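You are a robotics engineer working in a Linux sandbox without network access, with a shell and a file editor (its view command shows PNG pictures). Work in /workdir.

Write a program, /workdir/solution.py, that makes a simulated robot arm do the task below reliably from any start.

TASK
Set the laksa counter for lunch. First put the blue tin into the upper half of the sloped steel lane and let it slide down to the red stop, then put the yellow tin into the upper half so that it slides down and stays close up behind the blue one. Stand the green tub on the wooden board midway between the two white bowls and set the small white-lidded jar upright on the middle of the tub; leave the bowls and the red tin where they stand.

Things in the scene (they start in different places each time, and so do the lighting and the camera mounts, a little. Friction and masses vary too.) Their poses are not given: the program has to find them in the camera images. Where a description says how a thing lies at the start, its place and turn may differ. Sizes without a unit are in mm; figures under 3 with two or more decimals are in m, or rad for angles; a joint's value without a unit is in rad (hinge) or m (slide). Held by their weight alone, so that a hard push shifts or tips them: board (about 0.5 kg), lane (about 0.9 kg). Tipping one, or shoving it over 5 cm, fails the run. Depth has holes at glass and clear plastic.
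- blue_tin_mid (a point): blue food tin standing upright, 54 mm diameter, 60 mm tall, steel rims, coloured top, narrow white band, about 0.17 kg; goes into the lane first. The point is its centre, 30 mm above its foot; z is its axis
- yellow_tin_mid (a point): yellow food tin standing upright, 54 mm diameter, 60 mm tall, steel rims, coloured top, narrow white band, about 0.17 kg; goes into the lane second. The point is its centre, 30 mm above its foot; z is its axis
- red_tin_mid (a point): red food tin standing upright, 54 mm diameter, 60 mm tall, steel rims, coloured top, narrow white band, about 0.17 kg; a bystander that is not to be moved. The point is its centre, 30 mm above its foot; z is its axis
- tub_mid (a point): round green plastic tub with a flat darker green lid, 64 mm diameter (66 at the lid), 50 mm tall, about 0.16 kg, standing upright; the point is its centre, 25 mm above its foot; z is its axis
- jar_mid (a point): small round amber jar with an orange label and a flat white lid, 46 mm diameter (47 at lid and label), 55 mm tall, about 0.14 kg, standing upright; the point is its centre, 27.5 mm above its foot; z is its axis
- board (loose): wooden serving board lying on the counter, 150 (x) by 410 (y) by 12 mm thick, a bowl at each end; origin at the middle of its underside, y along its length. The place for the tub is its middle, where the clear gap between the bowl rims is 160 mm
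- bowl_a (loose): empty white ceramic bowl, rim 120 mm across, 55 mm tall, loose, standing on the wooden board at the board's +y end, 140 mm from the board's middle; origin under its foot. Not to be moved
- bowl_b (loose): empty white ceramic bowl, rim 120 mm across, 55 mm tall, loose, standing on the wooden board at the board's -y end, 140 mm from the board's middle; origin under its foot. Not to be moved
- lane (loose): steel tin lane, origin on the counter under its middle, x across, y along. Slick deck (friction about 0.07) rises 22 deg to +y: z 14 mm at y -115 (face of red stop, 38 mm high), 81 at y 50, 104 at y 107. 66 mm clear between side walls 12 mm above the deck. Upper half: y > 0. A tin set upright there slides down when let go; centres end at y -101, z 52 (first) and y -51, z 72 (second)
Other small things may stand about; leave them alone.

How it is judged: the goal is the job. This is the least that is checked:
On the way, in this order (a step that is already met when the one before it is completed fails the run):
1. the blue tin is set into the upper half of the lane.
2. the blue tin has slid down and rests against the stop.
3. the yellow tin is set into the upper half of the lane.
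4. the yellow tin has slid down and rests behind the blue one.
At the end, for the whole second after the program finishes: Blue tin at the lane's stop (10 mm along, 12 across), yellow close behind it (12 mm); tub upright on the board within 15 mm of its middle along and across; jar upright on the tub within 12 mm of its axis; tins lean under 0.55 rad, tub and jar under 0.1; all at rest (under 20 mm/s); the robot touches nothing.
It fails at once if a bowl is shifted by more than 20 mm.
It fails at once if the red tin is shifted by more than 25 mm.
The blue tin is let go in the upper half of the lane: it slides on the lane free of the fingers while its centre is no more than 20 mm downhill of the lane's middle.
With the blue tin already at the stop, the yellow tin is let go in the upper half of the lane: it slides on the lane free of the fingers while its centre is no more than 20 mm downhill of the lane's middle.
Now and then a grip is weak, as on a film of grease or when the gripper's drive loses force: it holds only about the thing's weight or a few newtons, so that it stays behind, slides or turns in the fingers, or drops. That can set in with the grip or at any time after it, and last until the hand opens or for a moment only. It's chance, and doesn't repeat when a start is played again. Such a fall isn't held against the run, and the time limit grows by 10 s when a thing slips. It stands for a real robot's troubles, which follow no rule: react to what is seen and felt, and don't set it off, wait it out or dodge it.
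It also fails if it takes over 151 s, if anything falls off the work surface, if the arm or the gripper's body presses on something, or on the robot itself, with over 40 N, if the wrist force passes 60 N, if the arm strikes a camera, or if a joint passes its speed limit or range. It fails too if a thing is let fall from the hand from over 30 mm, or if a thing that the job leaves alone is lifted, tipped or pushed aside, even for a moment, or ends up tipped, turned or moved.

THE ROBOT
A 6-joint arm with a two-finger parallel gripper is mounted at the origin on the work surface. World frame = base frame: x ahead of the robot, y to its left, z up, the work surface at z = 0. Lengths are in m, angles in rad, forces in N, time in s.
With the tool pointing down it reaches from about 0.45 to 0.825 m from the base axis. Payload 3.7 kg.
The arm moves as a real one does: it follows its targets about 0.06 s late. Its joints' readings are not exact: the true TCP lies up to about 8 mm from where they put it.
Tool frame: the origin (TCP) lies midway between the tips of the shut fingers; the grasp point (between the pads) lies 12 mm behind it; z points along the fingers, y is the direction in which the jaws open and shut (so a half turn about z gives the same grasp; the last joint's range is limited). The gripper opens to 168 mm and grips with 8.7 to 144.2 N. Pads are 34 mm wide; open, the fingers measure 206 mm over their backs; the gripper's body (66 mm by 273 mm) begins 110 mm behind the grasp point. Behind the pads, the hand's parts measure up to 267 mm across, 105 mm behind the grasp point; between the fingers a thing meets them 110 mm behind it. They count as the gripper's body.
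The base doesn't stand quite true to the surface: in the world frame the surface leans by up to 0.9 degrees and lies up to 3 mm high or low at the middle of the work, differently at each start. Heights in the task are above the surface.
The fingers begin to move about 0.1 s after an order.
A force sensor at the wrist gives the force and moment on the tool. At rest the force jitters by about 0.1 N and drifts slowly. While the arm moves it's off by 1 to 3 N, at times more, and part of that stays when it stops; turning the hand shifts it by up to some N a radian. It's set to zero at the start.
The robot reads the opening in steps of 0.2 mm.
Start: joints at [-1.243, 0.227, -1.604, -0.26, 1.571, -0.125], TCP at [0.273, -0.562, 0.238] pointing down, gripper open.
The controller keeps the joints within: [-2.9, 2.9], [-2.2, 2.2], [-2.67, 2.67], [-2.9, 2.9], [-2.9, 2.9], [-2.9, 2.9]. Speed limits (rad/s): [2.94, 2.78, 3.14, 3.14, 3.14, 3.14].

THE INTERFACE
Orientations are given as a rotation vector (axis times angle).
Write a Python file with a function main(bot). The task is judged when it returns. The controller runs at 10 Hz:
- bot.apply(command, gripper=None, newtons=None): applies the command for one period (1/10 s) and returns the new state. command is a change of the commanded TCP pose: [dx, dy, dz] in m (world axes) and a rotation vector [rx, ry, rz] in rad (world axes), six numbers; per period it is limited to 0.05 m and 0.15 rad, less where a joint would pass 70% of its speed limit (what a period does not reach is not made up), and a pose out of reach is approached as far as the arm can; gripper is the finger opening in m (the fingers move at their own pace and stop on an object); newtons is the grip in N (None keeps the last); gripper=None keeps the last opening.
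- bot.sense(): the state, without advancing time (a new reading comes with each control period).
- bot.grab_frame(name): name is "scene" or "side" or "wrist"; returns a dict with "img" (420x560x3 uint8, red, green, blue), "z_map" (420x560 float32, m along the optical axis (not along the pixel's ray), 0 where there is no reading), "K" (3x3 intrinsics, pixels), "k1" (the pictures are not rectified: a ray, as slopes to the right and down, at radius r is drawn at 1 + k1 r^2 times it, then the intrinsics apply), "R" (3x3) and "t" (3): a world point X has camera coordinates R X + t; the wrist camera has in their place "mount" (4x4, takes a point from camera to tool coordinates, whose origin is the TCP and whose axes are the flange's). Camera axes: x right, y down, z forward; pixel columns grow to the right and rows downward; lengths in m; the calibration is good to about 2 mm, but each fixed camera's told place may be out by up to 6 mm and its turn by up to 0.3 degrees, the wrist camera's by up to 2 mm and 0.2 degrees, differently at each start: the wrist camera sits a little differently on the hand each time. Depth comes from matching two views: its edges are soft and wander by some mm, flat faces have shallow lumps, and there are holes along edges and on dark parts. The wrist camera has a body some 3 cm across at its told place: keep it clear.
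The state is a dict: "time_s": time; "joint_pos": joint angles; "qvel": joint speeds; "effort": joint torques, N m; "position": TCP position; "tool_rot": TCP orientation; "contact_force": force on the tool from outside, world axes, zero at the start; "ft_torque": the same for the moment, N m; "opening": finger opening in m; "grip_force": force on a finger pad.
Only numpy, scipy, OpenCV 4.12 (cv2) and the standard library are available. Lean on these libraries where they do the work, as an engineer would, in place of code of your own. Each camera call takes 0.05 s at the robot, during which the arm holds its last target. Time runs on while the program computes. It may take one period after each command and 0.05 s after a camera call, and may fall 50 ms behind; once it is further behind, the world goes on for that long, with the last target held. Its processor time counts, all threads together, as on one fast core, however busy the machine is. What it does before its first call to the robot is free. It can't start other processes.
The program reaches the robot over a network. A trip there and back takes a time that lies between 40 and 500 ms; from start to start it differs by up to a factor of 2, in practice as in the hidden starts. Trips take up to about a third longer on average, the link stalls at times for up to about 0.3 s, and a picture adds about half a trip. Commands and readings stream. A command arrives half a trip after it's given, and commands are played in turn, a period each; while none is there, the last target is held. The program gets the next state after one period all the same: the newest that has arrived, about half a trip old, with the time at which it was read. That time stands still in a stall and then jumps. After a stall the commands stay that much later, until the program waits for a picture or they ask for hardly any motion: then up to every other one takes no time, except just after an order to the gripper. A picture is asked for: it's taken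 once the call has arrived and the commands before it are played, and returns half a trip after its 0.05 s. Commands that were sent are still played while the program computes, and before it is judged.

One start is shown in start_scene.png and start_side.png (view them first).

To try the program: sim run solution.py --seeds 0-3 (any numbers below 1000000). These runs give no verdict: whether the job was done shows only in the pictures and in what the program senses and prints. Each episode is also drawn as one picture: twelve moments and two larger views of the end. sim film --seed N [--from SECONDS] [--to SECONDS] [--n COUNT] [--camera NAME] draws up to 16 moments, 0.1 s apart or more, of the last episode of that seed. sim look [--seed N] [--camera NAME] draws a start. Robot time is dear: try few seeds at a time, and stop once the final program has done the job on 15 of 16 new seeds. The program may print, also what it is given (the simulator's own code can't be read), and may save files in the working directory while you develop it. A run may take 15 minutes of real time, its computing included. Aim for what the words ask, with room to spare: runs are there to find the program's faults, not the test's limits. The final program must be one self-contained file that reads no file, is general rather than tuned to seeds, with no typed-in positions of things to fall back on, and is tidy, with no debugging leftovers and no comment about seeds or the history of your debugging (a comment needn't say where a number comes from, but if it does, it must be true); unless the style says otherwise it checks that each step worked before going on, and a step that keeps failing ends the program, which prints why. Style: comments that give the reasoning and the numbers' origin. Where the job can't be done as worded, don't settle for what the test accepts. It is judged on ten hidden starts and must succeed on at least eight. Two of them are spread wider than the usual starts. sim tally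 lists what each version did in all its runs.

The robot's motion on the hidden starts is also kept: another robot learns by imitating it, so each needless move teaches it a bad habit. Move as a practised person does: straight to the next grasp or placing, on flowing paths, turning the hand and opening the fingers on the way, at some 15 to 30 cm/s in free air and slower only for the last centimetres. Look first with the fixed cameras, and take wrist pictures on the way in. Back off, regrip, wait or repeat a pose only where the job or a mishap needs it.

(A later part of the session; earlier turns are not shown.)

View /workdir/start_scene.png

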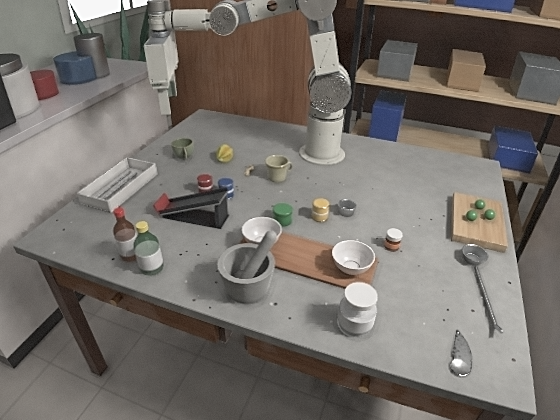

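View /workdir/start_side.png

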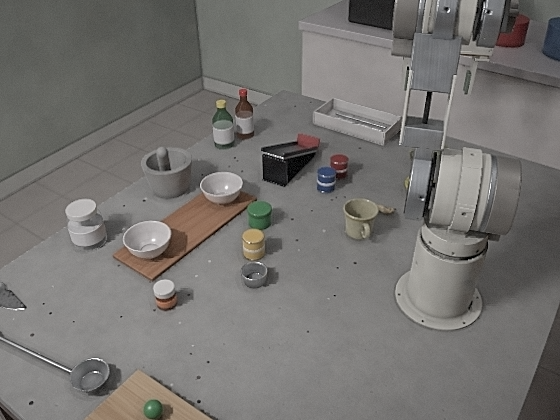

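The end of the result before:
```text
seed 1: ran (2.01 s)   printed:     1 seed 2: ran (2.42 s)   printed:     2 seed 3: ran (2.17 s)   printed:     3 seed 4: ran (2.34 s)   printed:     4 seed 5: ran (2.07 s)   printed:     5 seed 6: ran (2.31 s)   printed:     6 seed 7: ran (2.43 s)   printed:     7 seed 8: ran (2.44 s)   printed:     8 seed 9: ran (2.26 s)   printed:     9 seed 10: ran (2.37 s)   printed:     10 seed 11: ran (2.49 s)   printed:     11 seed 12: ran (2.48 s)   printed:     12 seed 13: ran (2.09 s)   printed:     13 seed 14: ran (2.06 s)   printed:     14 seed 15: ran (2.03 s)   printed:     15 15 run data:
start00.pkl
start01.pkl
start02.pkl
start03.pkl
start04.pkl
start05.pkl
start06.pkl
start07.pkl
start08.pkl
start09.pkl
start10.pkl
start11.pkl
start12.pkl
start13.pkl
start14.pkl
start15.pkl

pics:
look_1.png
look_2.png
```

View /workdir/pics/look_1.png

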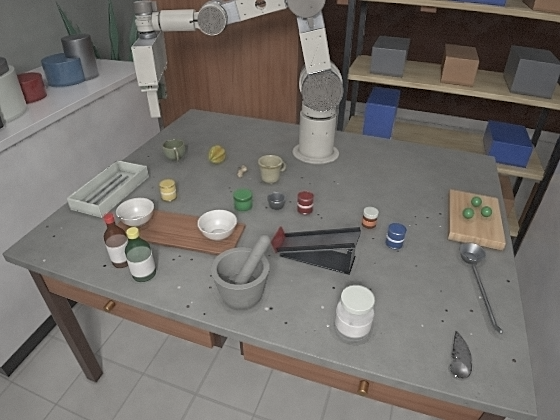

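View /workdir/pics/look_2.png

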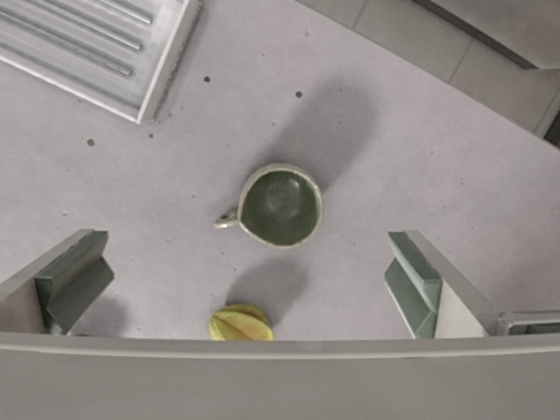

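```bash
cd /workdir; cat > viz.py <<'E'
import numpy as np,pickle,cv2
from scipy.spatial.transform import Rotation as Rot
def rays(f):
    h,w=f['z_map'].shape;K=f['K']
    u,v=np.meshgrid(np.arange(w),np.arange(h))
    x=(u-K[0,2])/K[0,0];y=(v-K[1,2])/K[1,1]
    a,b=x.copy(),y.copy()
    for i in range(12):
        s=1+f['k1']*(a*a+b*b);a=x/s;b=y/s
    return np.dstack([a,b,np.ones_like(a)])
def cloud(f):
    P=rays(f)*f['z_map'][...,None]
    return (P-f['t'])@f['R']
def top(f,res=0.002):
    P=cloud(f);m=(f['z_map']>0)&(P[...,2]<0.2)
    p=P[m];c=f['img'][m];o=np.argsort(p[:,2]);p=p[o];c=c[o]
    H,W=int(.7/res),int(1.3/res)
    im=np.zeros((H,W,3),np.uint8);hz=np.zeros((H,W),np.uint8)
    i=((p[:,0]-.25)/res).astype(int);j=((p[:,1]+.65)/res).astype(int)
    k=(i>=0)&(i<H-1)&(j>=0)&(j<W-1)
    for a in(0,1):
      for b in (0,1):
        im[i[k]+a,j[k]+b]=c[k];hz[i[k]+a,j[k]+b]=np.clip(p[k,2]*2000+25,1,255)
    return im[...,::-1],cv2.applyColorMap(hz,cv2.COLORMAP_TURBO)
if __name__=='__main__':
    D=[pickle.load(open('data/start%02d.pkl'%k,'rb')) for k in range(16)]
    for n in['scene','side']:
        ims=[d[n]['img'][80:350,20:480,::-1] for d in D]
        cv2.imwrite('pics/m_%s.png'%n,np.vstack([np.hstack(ims[i:i+4]) for i in range(0,16,4)]))
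    cv2.imwrite('pics/top.png',np.vstack([np.hstack(top(D[k][n])) for k in (0,1) for n in['scene','side']]))
    for d in D: print([(-d[n]['R'].T@d[n]['t']).round(3) for n in['scene','side']],d['s']['position'].round(3),d['wrist']['mount'][:3,3].round(3))
E
python3 viz.py
```

View /workdir/pics/m_scene.png

View /workdir/pics/m_side.png

View /workdir/pics/top.png

```text
[array([1.473, 0.36 , 0.852]), array([-0.208,  0.912,  0.882])] [ 0.273 -0.562  0.238] [ 0.096  0.021 -0.221]
[array([1.486, 0.347, 0.795]), array([-0.197,  0.934,  0.894])] [ 0.273 -0.562  0.238] [ 0.096  0.021 -0.221]
[array([1.49 , 0.365, 0.838]), array([-0.214,  0.928,  0.915])] [ 0.273 -0.562  0.238] [ 0.096  0.021 -0.221]
[array([1.479, 0.355, 0.847]), array([-0.241,  0.939,  0.863])] [ 0.273 -0.562  0.238] [ 0.096  0.021 -0.221]
[array([1.496, 0.386, 0.826]), array([-0.185,  0.909,  0.907])] [ 0.273 -0.562  0.238] [ 0.096  0.021 -0.221]
[array([1.48 , 0.345, 0.836]), array([-0.225,  0.919,  0.903])] [ 0.273 -0.562  0.238] [ 0.096  0.021 -0.221]
[array([1.484, 0.36 , 0.832]), array([-0.198,  0.918,  0.897])] [ 0.273 -0.562  0.238] [ 0.096  0.021 -0.221]
[array([1.462, 0.34 , 0.82 ]), array([-0.233,  0.904,  0.9  ])] [ 0.273 -0.562  0.238] [ 0.096  0.021 -0.221]
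[array([1.511, 0.368, 0.801]), array([-0.189,  0.922,  0.912])] [ 0.273 -0.562  0.238] [ 0.096  0.021 -0.221]
[array([1.489, 0.379, 0.806]), array([-0.186,  0.941,  0.895])] [ 0.273 -0.562  0.238] [ 0.096  0.021 -0.221]
[array([1.485, 0.368, 0.824]), array([-0.181,  0.933,  0.924])] [ 0.273 -0.562  0.238] [ 0.096  0.021 -0.221]
[array([1.463, 0.388, 0.832]), array([-0.206,  0.922,  0.903])] [ 0.273 -0.562  0.238] [ 0.096  0.021 -0.221]
[array([1.471, 0.379, 0.85 ]), array([-0.234,  0.945,  0.891])] [ 0.273 -0.562  0.238] [ 0.096  0.021 -0.221]
[array([1.504, 0.365, 0.829]), array([-0.213,  0.922,  0.912])] [ 0.273 -0.562  0.238] [ 0.096  0.021 -0.221]
[array([1.486, 0.362, 0.83 ]), array([-0.223,  0.921,  0.879])] [ 0.273 -0.562  0.238] [ 0.096  0.021 -0.221]
[array([1.473, 0.333, 0.822]), array([-0.216,  0.92 ,  0.908])] [ 0.273 -0.562  0.238] [ 0.096  0.021 -0.221]
```

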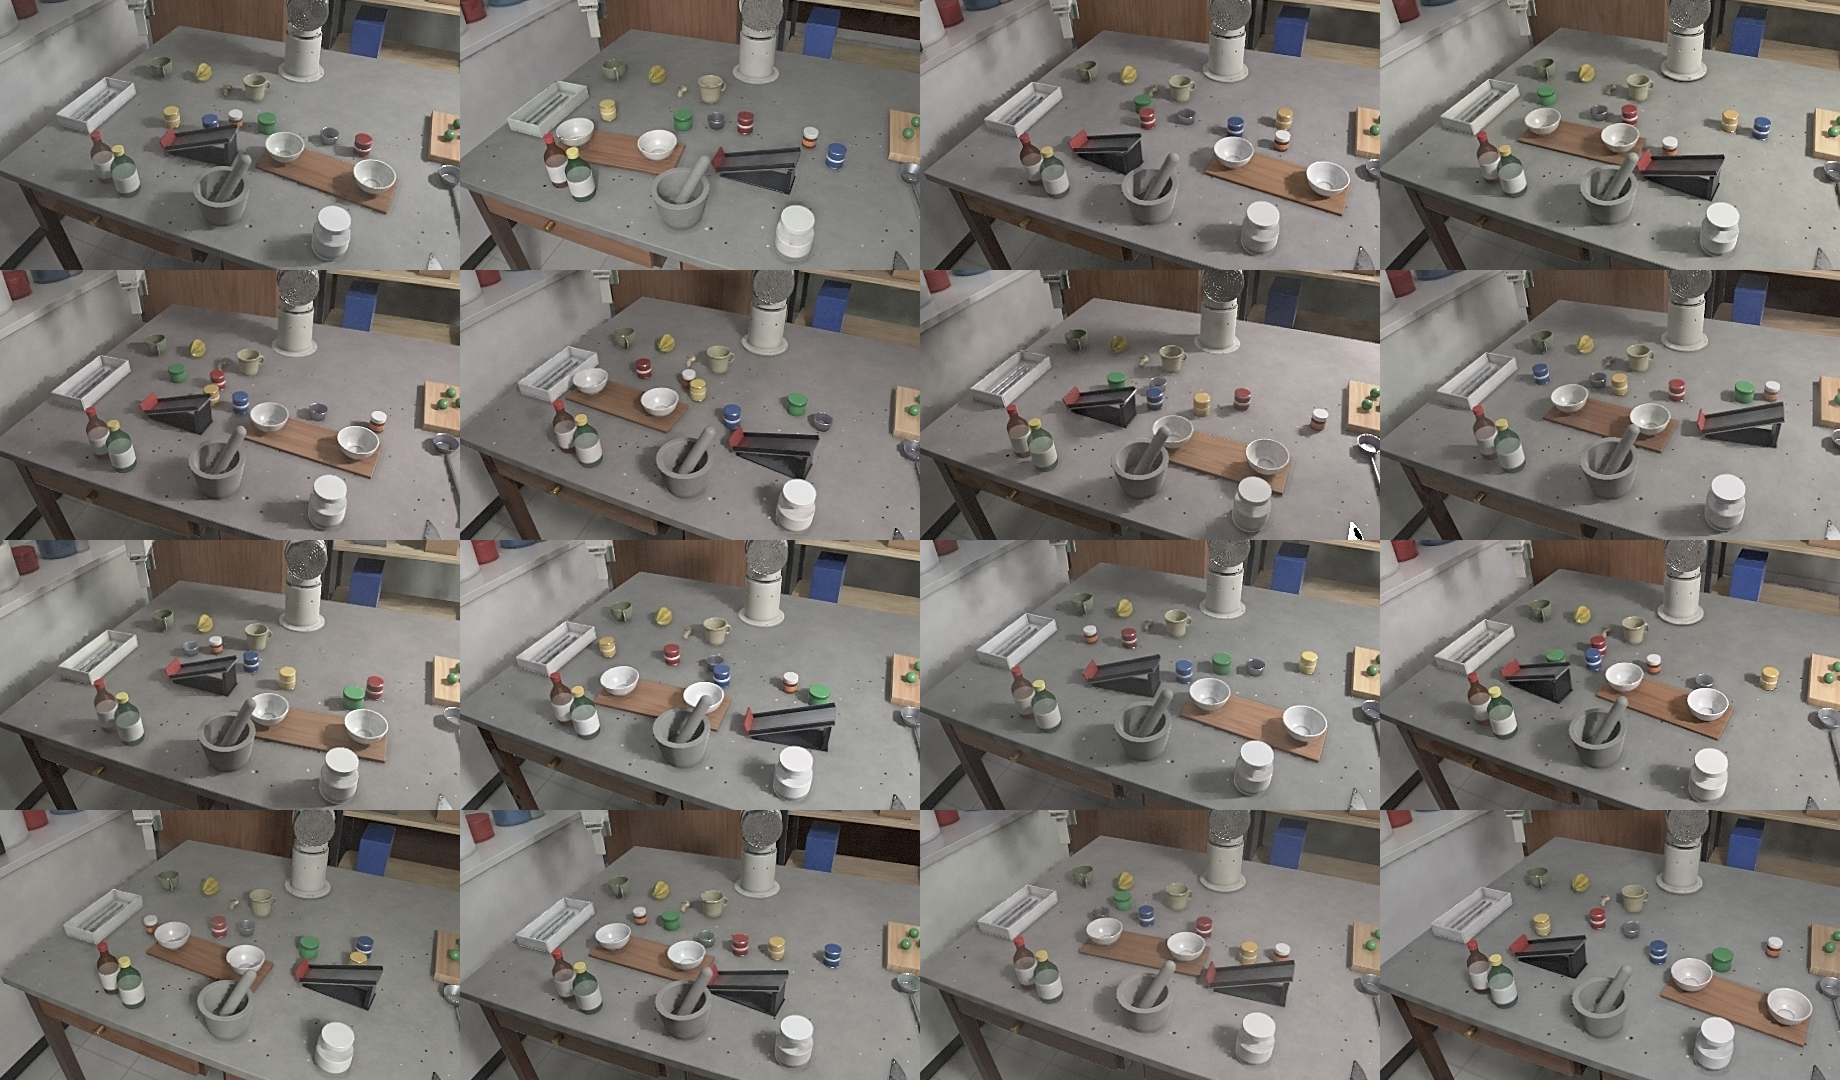

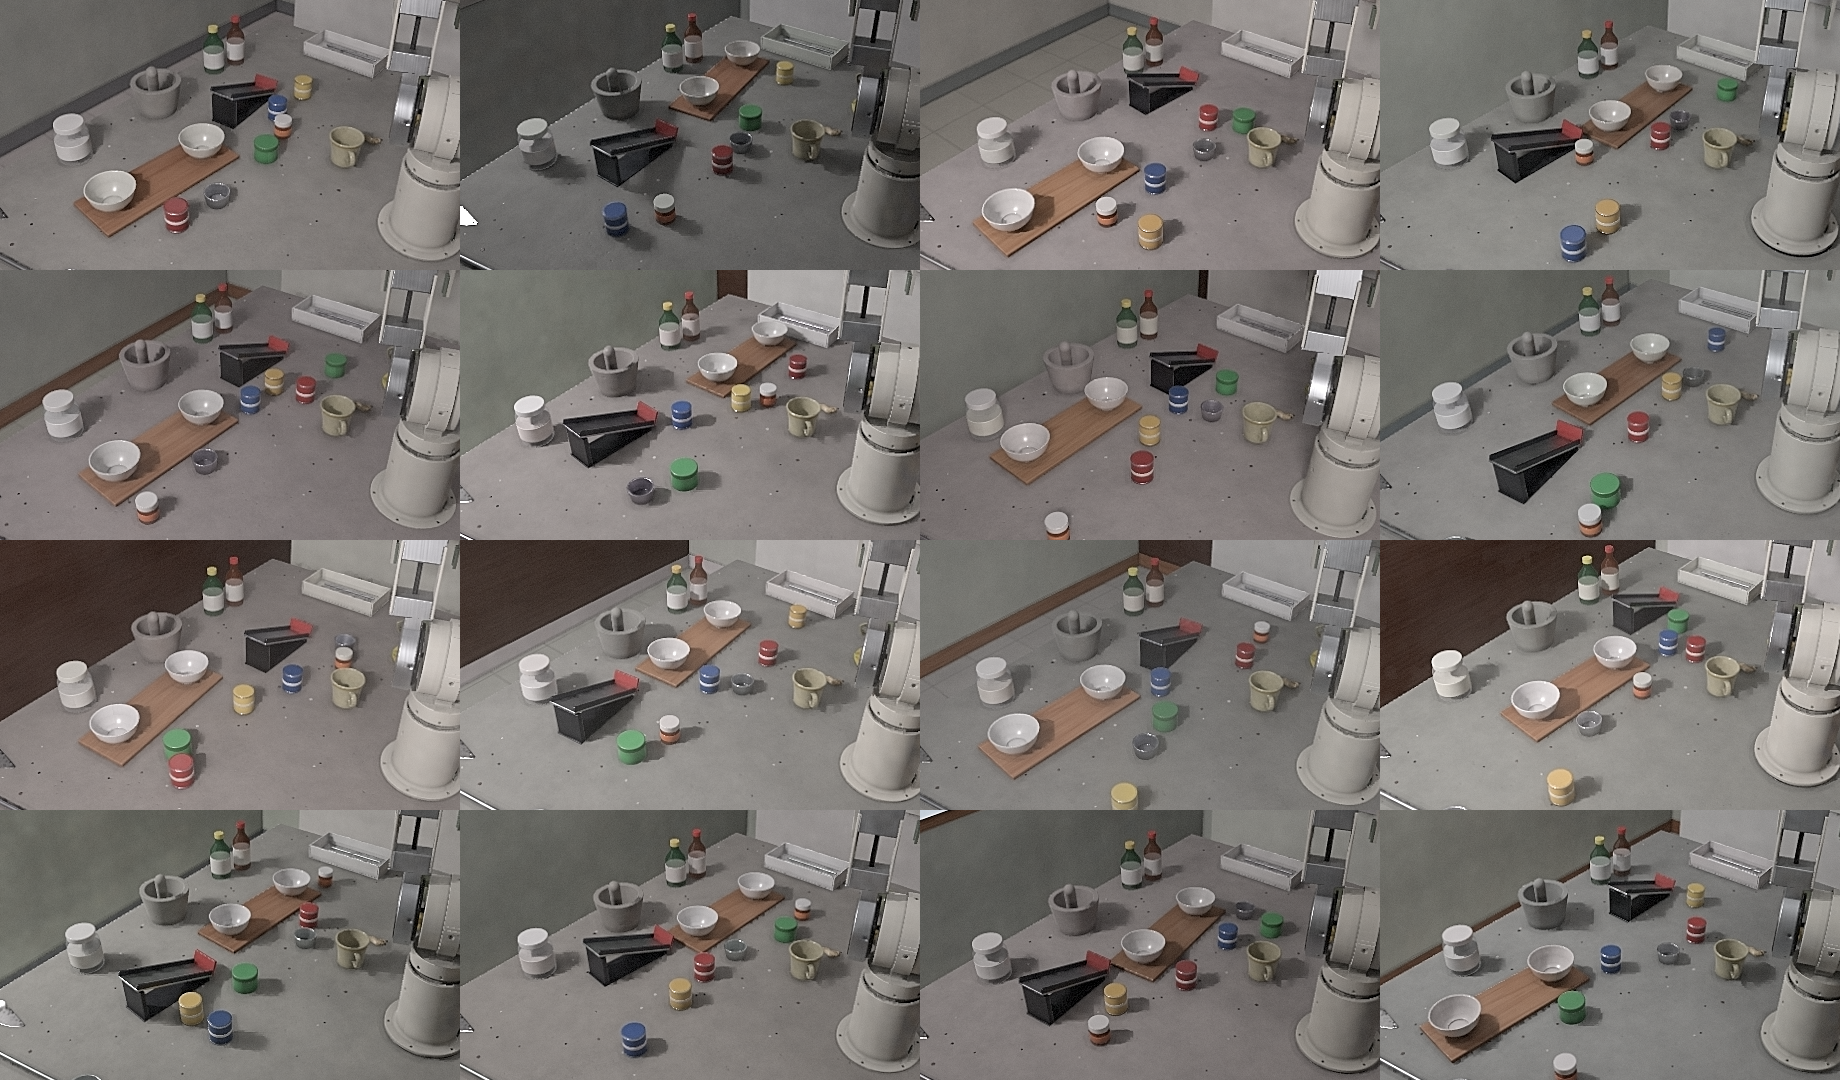

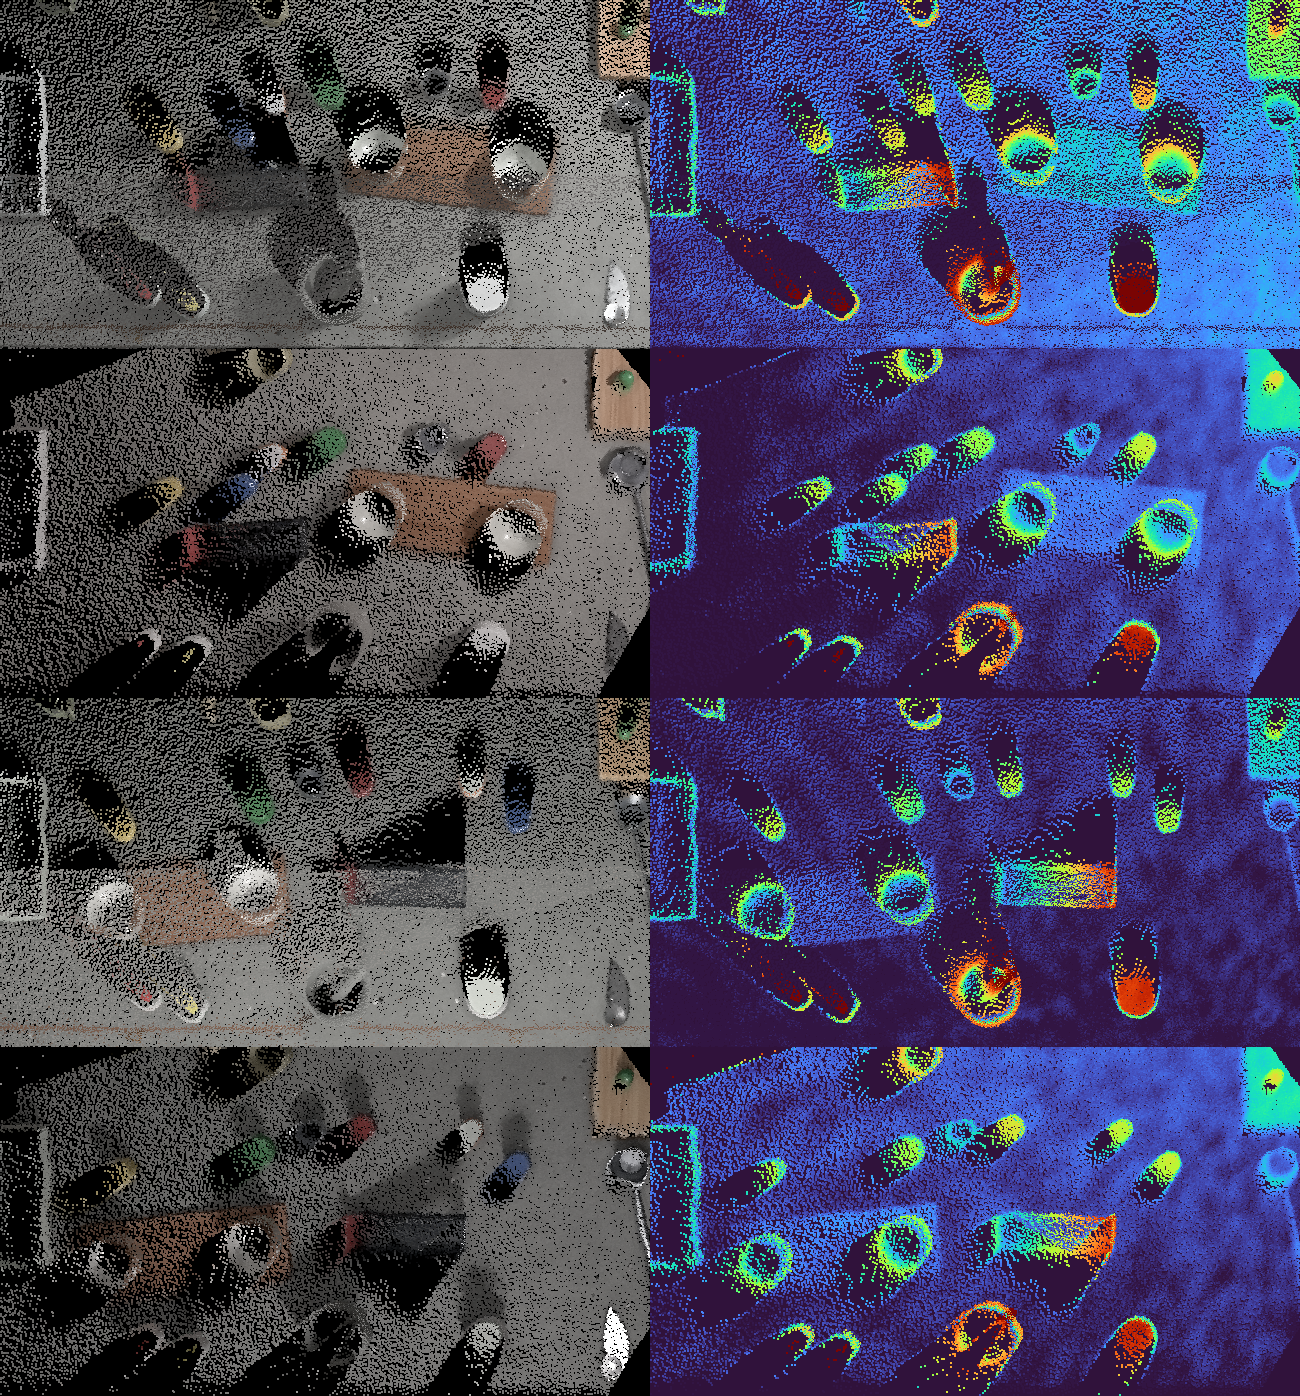

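```bash
cd /workdir; cat > ex1.py <<'E'
import numpy as np, pickle
from scipy.spatial.transform import Rotation as Rot
def down(yaw,tilt=0): return Rot.from_euler('z',yaw)*Rot.from_euler('x',np.pi)*Rot.from_euler('y',tilt)
def main(bot):
    s=bot.sense(); C={'p':s['position'].copy(),'R':Rot.from_rotvec(s['tool_rot'])}
    log=[];fr=[]
    def go(p,R,g=None,v=.25):
        p=np.array(p);p0=C['p'];R0=C['R'];rv=(R*R0.inv()).as_rotvec()
        n=int(max(np.linalg.norm(p-p0)/v,np.linalg.norm(rv)/.8,.5)*10)+1
        u=(1-np.cos(np.linspace(0,np.pi,n+1)))/2
        for a,b in zip(u[:-1],u[1:]):
            s=bot.apply(np.r_[(p-p0)*(b-a),rv*(b-a)],gripper=g)
            log.append((p0+(p-p0)*b,(Rot.from_rotvec(rv*b)*R0).as_rotvec(),s))
        C['p']=p;C['R']=R
    def pic(names=('wrist',)):
        d={'s0':bot.sense()}
        for n in names:
            d[n]=bot.grab_frame(n)
            if n=='wrist': d['s']=bot.sense()
        d['s2']=bot.apply(np.zeros(6)); d['cmd']=C['p']
        print(*[(round(d[k]['time_s'],2),((d[k]['position']-C['p'])*1000).round(1)) for k in('s0','s','s2')])
        fr.append(d)
    go([.53,-.31,.17],down(-.5),.09);pic()
    go([.52,-.17,.15],down(0),.09);pic(('wrist','scene','side'))
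    go([.64,-.14,.20],down(1.5),.054);pic()
    go([.64,-.15,.19],down(1.5,.384),.054);pic(('wrist','scene','side'))
    go([.45,-.02,.15],down(.5),.1);pic()
    go([.58,.25,.16],down(1.6),.066);pic(('wrist','scene','side'))
    go([.55,.25,.25],down(.3,.7),.0);pic()
    go([.55,.2,.25],down(.3,-.7),.0);pic()
    go([.33,.1,.2],down(.3),.0);pic()
    pickle.dump((log,fr),open('/workdir/data/ex1.pkl','wb'))
E
sim run ex1.py --seeds 0; python3 -c "
import pickle,cv2,numpy as np
log,fr=pickle.load(open('data/ex1.pkl','rb'))
ims=[f['wrist']['img'][...,::-1] for f in fr[:6]]
z=[cv2.applyColorMap(np.clip((f['wrist']['z_map']-.15)*800,0,255).astype('uint8'),cv2.COLORMAP_TURBO) for f in fr[:6]]
cv2.imwrite('pics/a.png',np.vstack([np.hstack(ims[:3]),np.hstack(z[:3]),np.hstack(ims[3:]),np.hstack(z[3:])]))
cv2.imwrite('pics/b.png',np.vstack([np.hstack([f[n]['img'][...,::-1] for f in fr if n in f]) for n in ('scene','side')]))
for p,r,s in log[:45]: print(round(s['time_s'],3),p.round(4),s['position'].round(4),s['opening'])
"
```

View /workdir/pics/a.png

View /workdir/pics/b.png

```text
seed 0: ran (19.85 s)
  peaks (forces smoothed over 0.04 s; joint_speed as a share of its limit): {'wrist_N': 6.35, 'joint_speed': 0.71}
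  printed:
    (1.4, array([-18.4, -15.7,   5.1])) (1.76, array([0. , 0.3, 0. ])) (1.86, array([-0.4, -0.6,  0.1]))
    (2.56, array([  3.3, -44.2,   7.7])) (2.92, array([0.4, 0.2, 0.8])) (3.73, array([-0.4, -1.3, -0.2]))
    (5.63, array([-5.5, -2.5, -2.7])) (5.99, array([-0.1, -0.7, -0.4])) (6.09, array([-0.1, -0.6, -0.4]))
    (6.69, array([0.4, 5.4, 6. ])) (7.05, array([-0.3, -1.5, -0.6])) (7.85, array([ 0.2, -0.1,  0.3]))
    (9.25, array([ 16.1, -10.7,   4. ])) (9.62, array([-0.1,  0.1,  0.2])) (9.72, array([-0.4, -0.3, -0.5]))
    (11.12, array([-11.6, -21.4,  -2.4])) (11.47, array([-0.3,  0.7, -0.7])) (12.27, array([ 0.2, -0.4,  0.2]))
    (14.17, array([ 1.3, -0.6, -4. ])) (14.53, array([ 0. , -0.4,  0.3])) (14.62, array([ 0. , -0.5,  0.3]))
    (16.43, array([3.6, 6.1, 0.4])) (16.78, array([-2.4,  1.6, -4.4])) (16.88, array([-1.4,  1.9,  3.6]))
    (17.88, array([130.8,  56.7,  38.9])) (18.24, array([94.8, 39.6, 30.5])) (18.34, array([94.7, 40. , 30.7]))
seed 0 drawn, picture: /workdir/pics/film_17_0.png
1 run
0.0 [ 0.2762 -0.5591  0.2376] [ 0.2734 -0.5619  0.2384] 0.168
0.1 [ 0.2845 -0.551   0.2354] [ 0.2734 -0.5619  0.2384] 0.168
0.2 [ 0.2979 -0.5378  0.2318] [ 0.2741 -0.5615  0.2386] 0.168
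0.3 [ 0.3158 -0.5202  0.227 ] [ 0.2788 -0.5571  0.2373] 0.15834
0.4 [ 0.3375 -0.4989  0.2213] [ 0.2888 -0.5469  0.2343] 0.14343
0.5 [ 0.362  -0.4749  0.2147] [ 0.3043 -0.5318  0.2303] 0.12789
0.6 [ 0.3883 -0.4491  0.2078] [ 0.3242 -0.5124  0.2255] 0.11235
0.7 [ 0.4151 -0.4228  0.2006] [ 0.3472 -0.4899  0.2198] 0.09681000000000001
0.8 [ 0.4413 -0.397   0.1936] [ 0.3726 -0.4649  0.2134] 0.09093
0.9 [ 0.4658 -0.373   0.1871] [ 0.3994 -0.4386  0.2066] 0.09009
1.0 [ 0.4875 -0.3517  0.1813] [ 0.4263 -0.4122  0.2003] 0.09009
1.1 [ 0.5055 -0.3341  0.1765] [ 0.4522 -0.3867  0.1935] 0.09009
1.2 [ 0.5189 -0.3209  0.173 ] [ 0.4754 -0.3628  0.1863] 0.09009
1.3 [ 0.5272 -0.3128  0.1707] [ 0.4953 -0.342   0.1798] 0.09009
1.4 [ 0.53 -0.31  0.17] [ 0.5116 -0.3257  0.1751] 0.09009
1.958 [ 0.5295 -0.3031  0.169 ] [ 0.5295 -0.3108  0.1702] 0.09009
2.058 [ 0.5281 -0.2836  0.1662] [ 0.5296 -0.3109  0.1703] 0.09009
2.158 [ 0.5261 -0.2556  0.1622] [ 0.5296 -0.3094  0.1702] 0.09009
2.258 [ 0.5239 -0.2244  0.1578] [ 0.5283 -0.2978  0.1675] 0.09009
2.358 [ 0.5219 -0.1964  0.1538] [ 0.5264 -0.2739  0.1639] 0.09009
2.458 [ 0.5205 -0.1769  0.151 ] [ 0.5248 -0.2434  0.1606] 0.09009
2.558 [ 0.52 -0.17  0.15] [ 0.5233 -0.2142  0.1577] 0.09009
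3.833 [ 0.5208 -0.1698  0.1503] [ 0.5196 -0.1713  0.1497] 0.09009
3.933 [ 0.5233 -0.1692  0.1514] [ 0.5196 -0.1713  0.1498] 0.09009
4.033 [ 0.5272 -0.1682  0.153 ] [ 0.5198 -0.1714  0.1499] 0.09009
4.133 [ 0.5327 -0.1668  0.1553] [ 0.5212 -0.1713  0.1508] 0.08148
4.233 [ 0.5394 -0.1652  0.1581] [ 0.5245 -0.1702  0.1523] 0.06678
4.333 [ 0.5472 -0.1632  0.1613] [ 0.5291 -0.1689  0.1541] 0.05586
4.433 [ 0.5559 -0.161   0.165 ] [ 0.535  -0.1674  0.1566] 0.05418
4.533 [ 0.5653 -0.1587  0.1689] [ 0.5421 -0.1656  0.1595] 0.053970000000000004
4.633 [ 0.575  -0.1562  0.1729] [ 0.5503 -0.1636  0.1629] 0.053970000000000004
4.733 [ 0.585  -0.1538  0.1771] [ 0.5593 -0.1613  0.1666] 0.053970000000000004
4.833 [ 0.5947 -0.1513  0.1811] [ 0.5689 -0.1589  0.1706] 0.053970000000000004
4.933 [ 0.6041 -0.149   0.185 ] [ 0.5788 -0.1564  0.1746] 0.053970000000000004
5.033 [ 0.6128 -0.1468  0.1887] [ 0.5887 -0.154   0.1787] 0.053970000000000004
5.133 [ 0.6206 -0.1448  0.1919] [ 0.5983 -0.1515  0.1826] 0.053970000000000004
5.233 [ 0.6273 -0.1432  0.1947] [ 0.6075 -0.1493  0.1864] 0.053970000000000004
5.333 [ 0.6328 -0.1418  0.197 ] [ 0.6159 -0.1471  0.1898] 0.053970000000000004
5.433 [ 0.6367 -0.1408  0.1986] [ 0.6233 -0.1453  0.1928] 0.053970000000000004
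5.533 [ 0.6392 -0.1402  0.1997] [ 0.6296 -0.1437  0.1953] 0.053970000000000004
5.633 [ 0.64 -0.14  0.2 ] [ 0.6345 -0.1425  0.1973] 0.053970000000000004
6.192 [ 0.64   -0.1407  0.1993] [ 0.64   -0.1405  0.1998] 0.053970000000000004
6.292 [ 0.64   -0.1425  0.1975] [ 0.64   -0.1404  0.2   ] 0.053970000000000004
6.392 [ 0.64  -0.145  0.195] [ 0.6402 -0.1384  0.1999] 0.053970000000000004
6.492 [ 0.64   -0.1475  0.1925] [ 0.6407 -0.1374  0.1999] 0.053970000000000004
```

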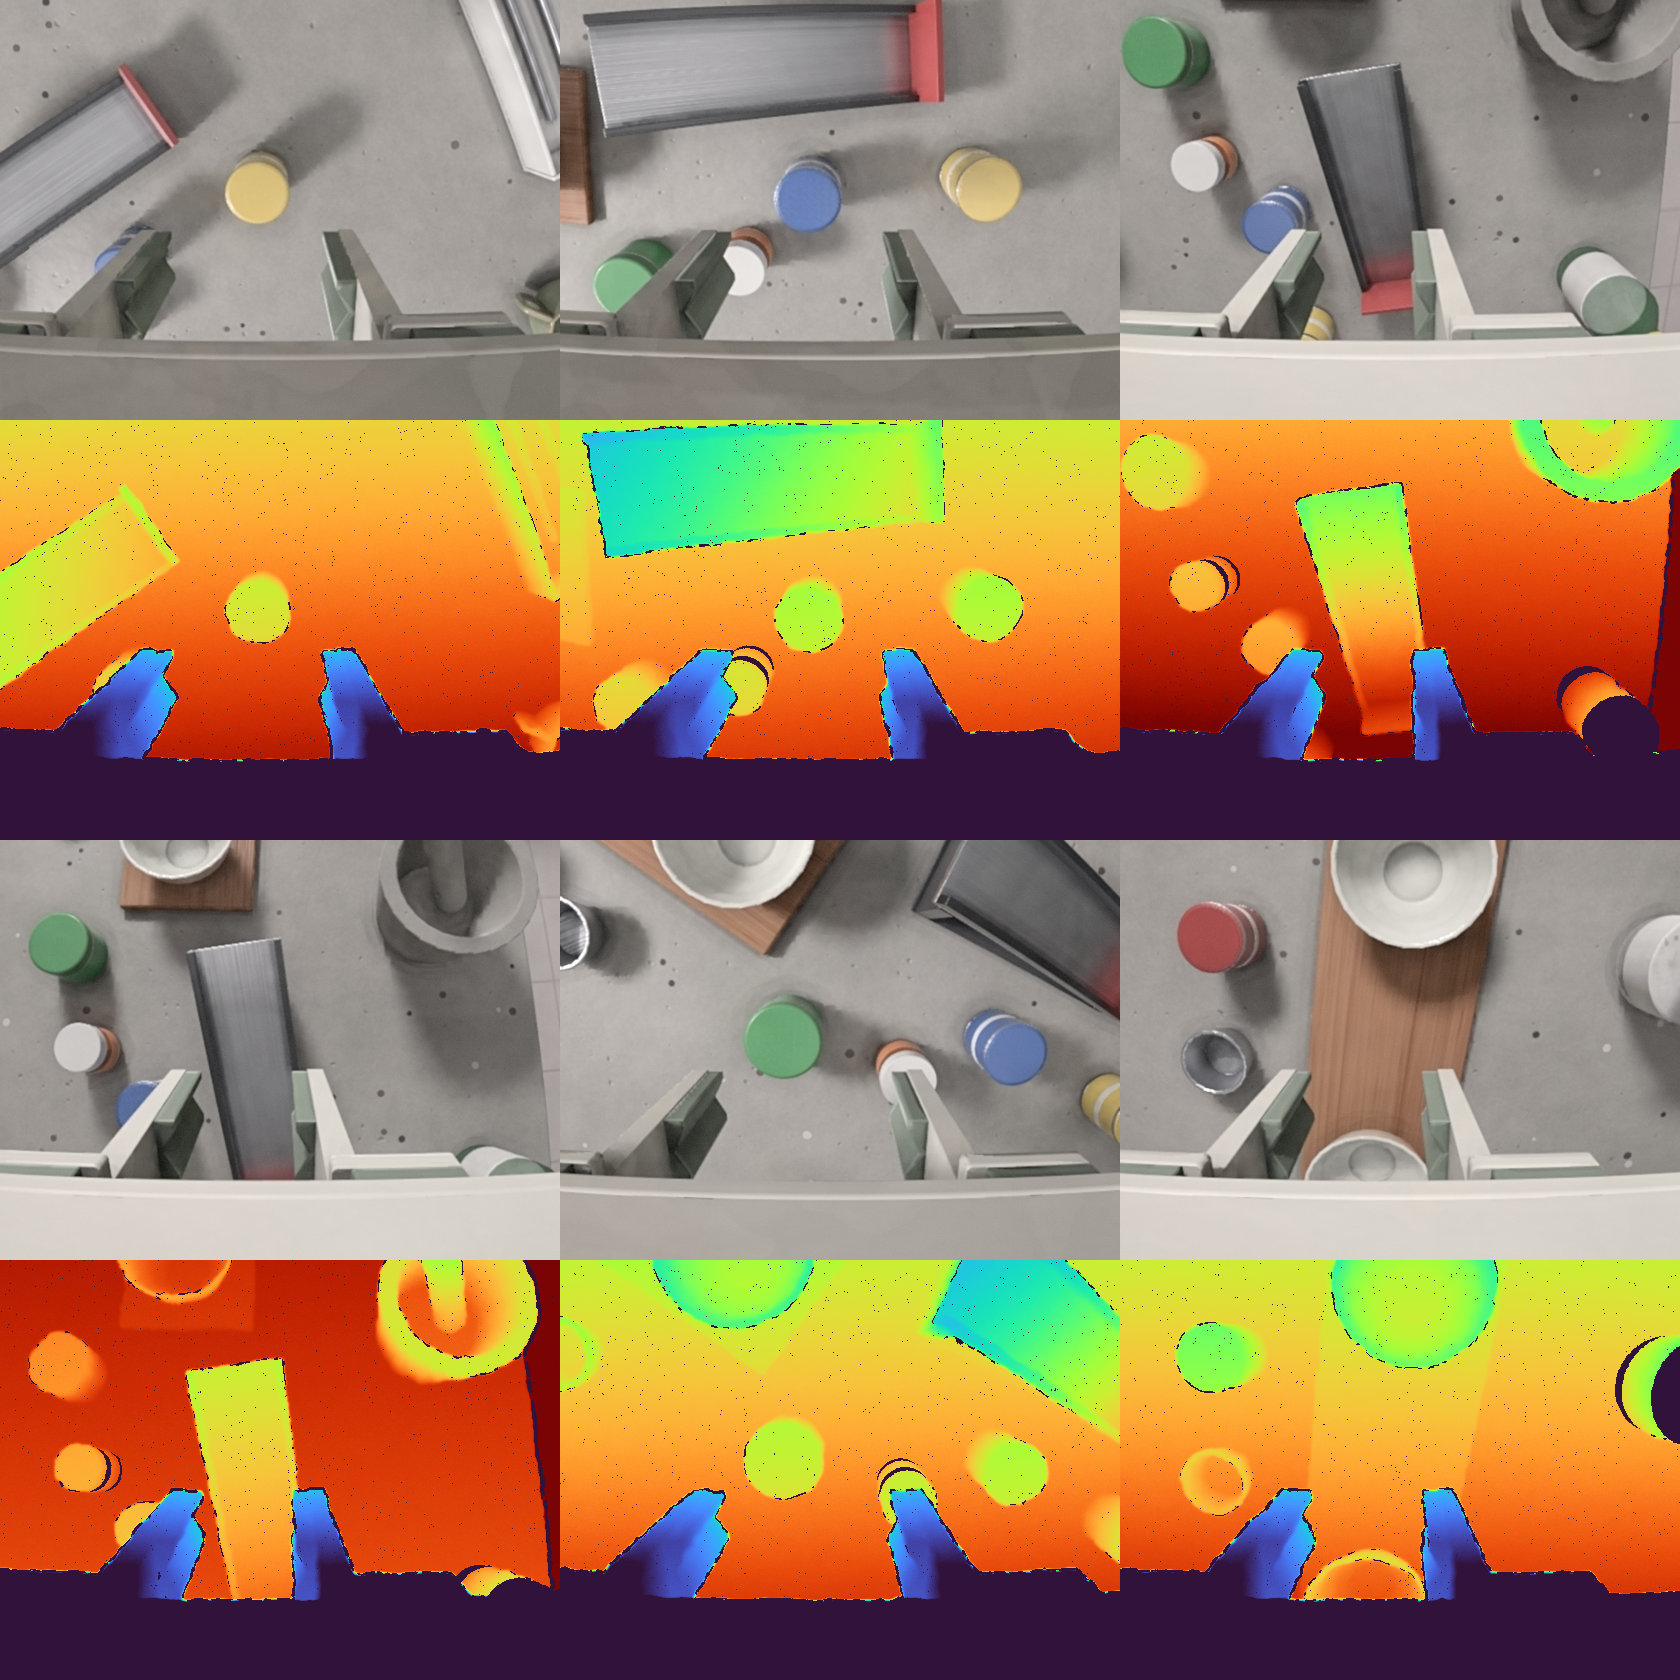

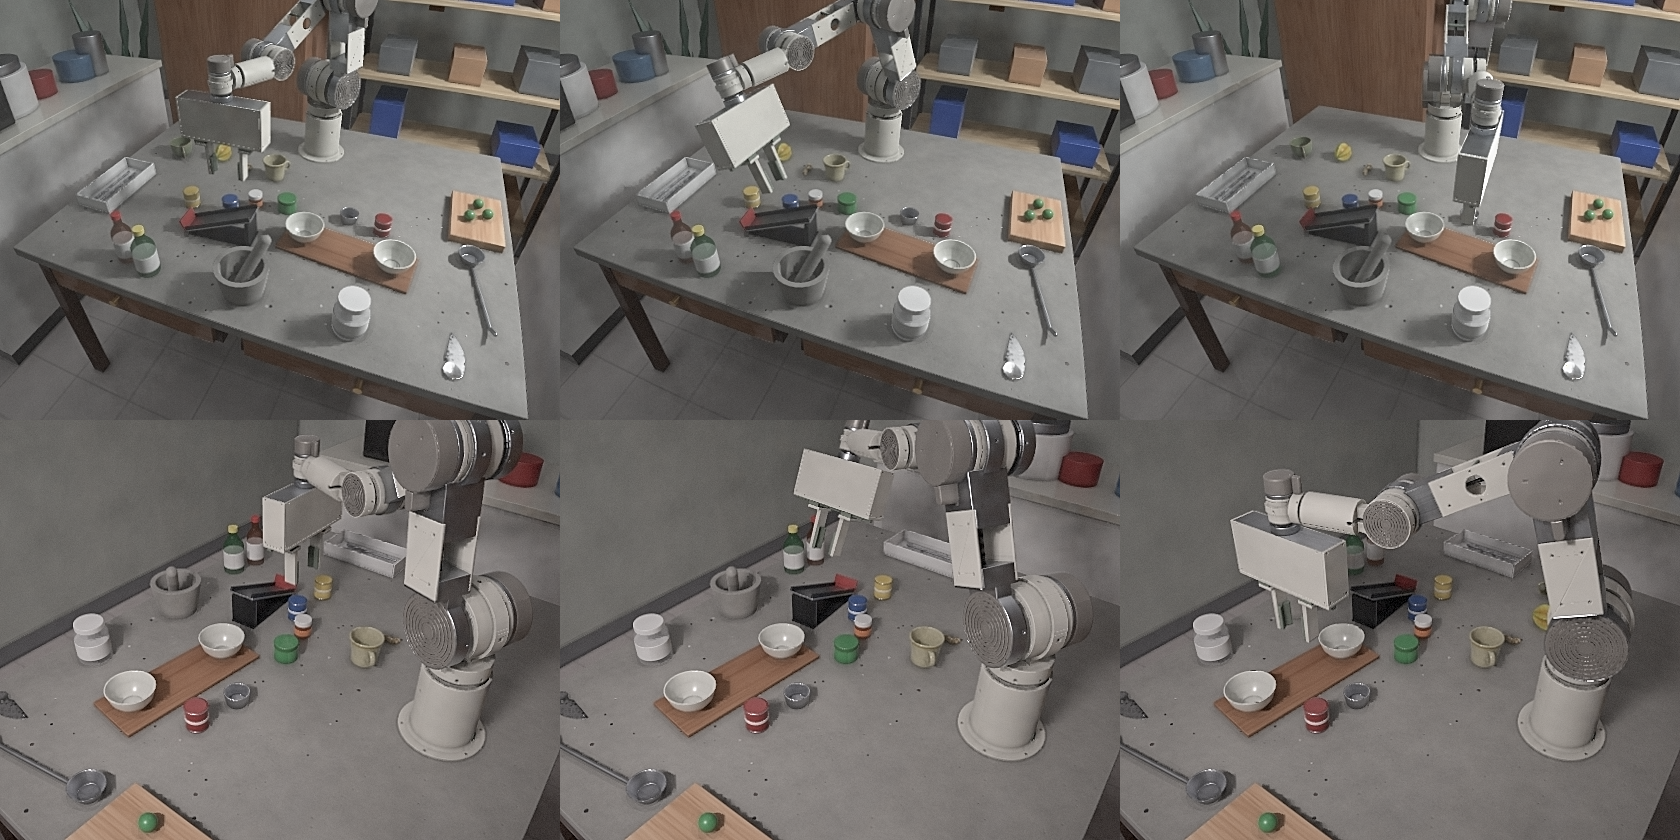

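```bash
cd /workdir; cat > kin.py <<'E'
import pickle,numpy as np,itertools
from scipy.spatial.transform import Rotation as Rot
np.set_printoptions(suppress=True,precision=4,linewidth=160)
log,fr=pickle.load(open('data/ex1.pkl','rb'))
Q=np.array([s['joint_pos'] for _,_,s in log]);P=np.array([s['position'] for _,_,s in log]);R=Rot.from_rotvec([s['tool_rot'] for _,_,s in log])
E=lambda a,q:Rot.from_euler(a,q)
best=[]
for s2,s3,s4,s5,s6 in itertools.product([1,-1],repeat=5):
  for off in (np.pi/2,-np.pi/2,0):
    M=E('z',Q[:,0])*E('y',s2*Q[:,1]+s3*Q[:,2]+s4*Q[:,3]+off)*E('x',s5*(Q[:,4]-np.pi/2))*E('z',s6*Q[:,5])*E('x',np.pi)
    best.append(((M*R.inv()).magnitude().max(),s2,s3,s4,s5,s6,off))
best.sort();print(best[:2])
_,s2,s3,s4,s5,s6,off=best[0]
R1=E('z',Q[:,0]);R2=R1*E('y',s2*Q[:,1]);R3=R2*E('y',s3*Q[:,2]);R4=R3*E('y',s4*Q[:,3]+off)
cols=[R1.as_matrix()[:,:,i] for i in range(3)]+[r.as_matrix()[:,:,i] for r in(R2,R3,R4) for i in(0,2)]+[R.as_matrix()[:,:,i] for i in range(3)]
A=np.stack(cols,-1).reshape(-1,len(cols));x=np.linalg.lstsq(A,P.ravel(),rcond=None)[0];print(x,abs(A@x-P.ravel()).max())
for f in fr: print(f['s']['joint_pos'],f['s']['contact_force'])
from viz import rays
for f in fr:
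    w=f['wrist'];s=f['s'];Rt=Rot.from_rotvec(s['tool_rot']).as_matrix()
    Pt=(rays(w)*w['z_map'][...,None])@w['mount'][:3,:3].T+w['mount'][:3,3]
    Pw=Pt@Rt.T+s['position'];p=Pw[(w['z_map']>0)&(abs(Pw[...,2])<.015)]
    for t in(.006,.003,.002,.002):
        A=np.c_[p[:,:2]-[.55,0],np.ones(len(p))];c=np.linalg.lstsq(A,p[:,2],rcond=None)[0];r=p[:,2]-A@c;p=p[abs(r)<t]
    h=Pw[...,2]-((Pw[...,:2]-[.55,0])@c[:2]+c[2])
    import cv2
    hsv=cv2.cvtColor(w['img'],cv2.COLOR_RGB2HSV);out=[]
    for lo,hi in((100,125),(15,30),(55,80)):
        m=(hsv[...,0]>lo)&(hsv[...,0]<hi)&(hsv[...,1]>80)&(h>.045)&(h<.07)
        if m.sum()>500:
            z=np.median(h[m]);m&=abs(h-z)<.002;out.append((Pw[m].mean(0),round(z,4),np.median(hsv[m],0)))
    print(c,r.std(),out)
E
python3 kin.py; python3 -c "
import pickle,numpy as np,cv2
from viz import *
log,fr=pickle.load(open('data/ex1.pkl','rb'))
ims=[]
for k in (1,6):
  w=fr[k]['wrist'];Pt=(rays(w)*w['z_map'][...,None])@w['mount'][:3,:3].T+w['mount'][:3,3]
  m=(w['z_map']>0)&(Pt[...,2]<.02)&(abs(Pt[...,0])<.1)&(abs(Pt[...,1])<.1);p=Pt[m];c=w['img'][m]
  for a in (1,0):
    im=np.zeros((500,800,3),np.uint8);im[::40]=60;im[:,::40]=60;im[400]=(0,0,200);im[:,400]=(0,0,200)
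    i=np.clip((p[:,2]*4000+400).astype(int),0,499);j=(p[:,a]*4000+400).astype(int);im[i,j]=c;ims.append(im)
cv2.imwrite('pics/a.png',np.vstack([np.hstack(ims[:2]),np.hstack(ims[2:])]))
"
```

View /workdir/pics/a.png

```text
[(np.float64(9.94665048516086e-16), 1, -1, 1, 1, -1, -1.5707963267948966), (np.float64(0.6917694934962308), 1, -1, 1, -1, -1, -1.5707963267948966)]
[-0.      0.078   0.3096  0.      0.3346 -0.      0.3257  0.2302 -0.     -0.     -0.      0.3134] 6.938893903907228e-16
[-0.6562  0.2689 -1.7763 -0.4746  1.5708 -0.1567] [-1.0629  0.006  -0.4017]
[-0.4587  0.115  -2.0346 -0.5806  1.5712 -0.4591] [-1.0879 -0.8347 -0.0107]
[-0.3358  0.3487 -1.5694 -0.3467  1.5708 -1.8351] [-1.4842 -2.7342 -0.3084]
[-0.5163  0.4411 -1.4183 -0.1157  1.9161 -2.0442] [-1.6163 -3.5841 -0.4449]
[-0.2188 -0.1851 -2.3235 -0.5685  1.5714 -0.7196] [-1.7181 -1.6162  0.1287]
[ 0.2844  0.3327 -1.7269 -0.4878  1.5707 -1.317 ] [-1.7414 -3.2408 -0.8264]
[ 0.2945  0.2382 -2.4529 -1.8209  1.5745 -0.0038] [-1.708  -1.1023 -0.7416]
[ 0.2383  1.0547 -0.0043  1.1335  1.5347 -0.0501] [-2.8524 -1.0069  0.8351]
[ 0.1582  1.726   1.9279  1.9358  1.5481 -0.1384] [-2.3798 -1.5128 -0.43  ]
[0.0106 0.0066 0.0072] 0.0007780121882076105 [(array([ 0.54  , -0.3161,  0.0653]), np.float64(0.0603), array([ 22., 107., 218.]))]
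[0.0081 0.0102 0.0065] 0.0007596104441722224 [(array([ 0.5307, -0.1642,  0.065 ]), np.float64(0.0603), array([111., 106., 183.])), (array([ 0.5394, -0.3108,  0.0637]), np.float64(0.0604), array([ 21.,  98., 211.]))]
[0.0051 0.009  0.0073] 0.000800597825414536 [(array([ 0.5291, -0.1626,  0.0663]), np.float64(0.0605), array([111.,  95., 170.])), (array([0.4438, 0.007 , 0.0569]), np.float64(0.0501), array([ 65.,  91., 151.]))]
[0.0048 0.0221 0.0085] 0.0007936814605890002 [(array([ 0.5199, -0.1531,  0.0654]), np.float64(0.0604), array([111., 107., 156.])), (array([0.4401, 0.0048, 0.0581]), np.float64(0.05), array([ 64.,  82., 151.]))]
[0.0048 0.0089 0.0065] 0.0007628220872063851 [(array([ 0.5274, -0.1654,  0.0653]), np.float64(0.0603), array([111., 106., 170.])), (array([0.4415, 0.0082, 0.056 ]), np.float64(0.0499), array([ 65.,  87., 166.]))]
[0.0055 0.0139 0.0073] 0.0007529267837909002 []
[0.0087 0.0194 0.005 ] 0.0008498759873087425 []
[0.002  0.0098 0.0097] 0.0008957373974295435 [(array([ 0.5218, -0.1597,  0.0685]), np.float64(0.06), array([111., 118., 163.])), (array([0.4385, 0.0102, 0.0598]), np.float64(0.0502), array([ 64.,  90., 164.]))]
[0.0154 0.0174 0.0076] 0.0008239841337384183 [(array([ 0.5166, -0.1496,  0.0647]), np.float64(0.0597), array([111., 112., 151.]))]
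```

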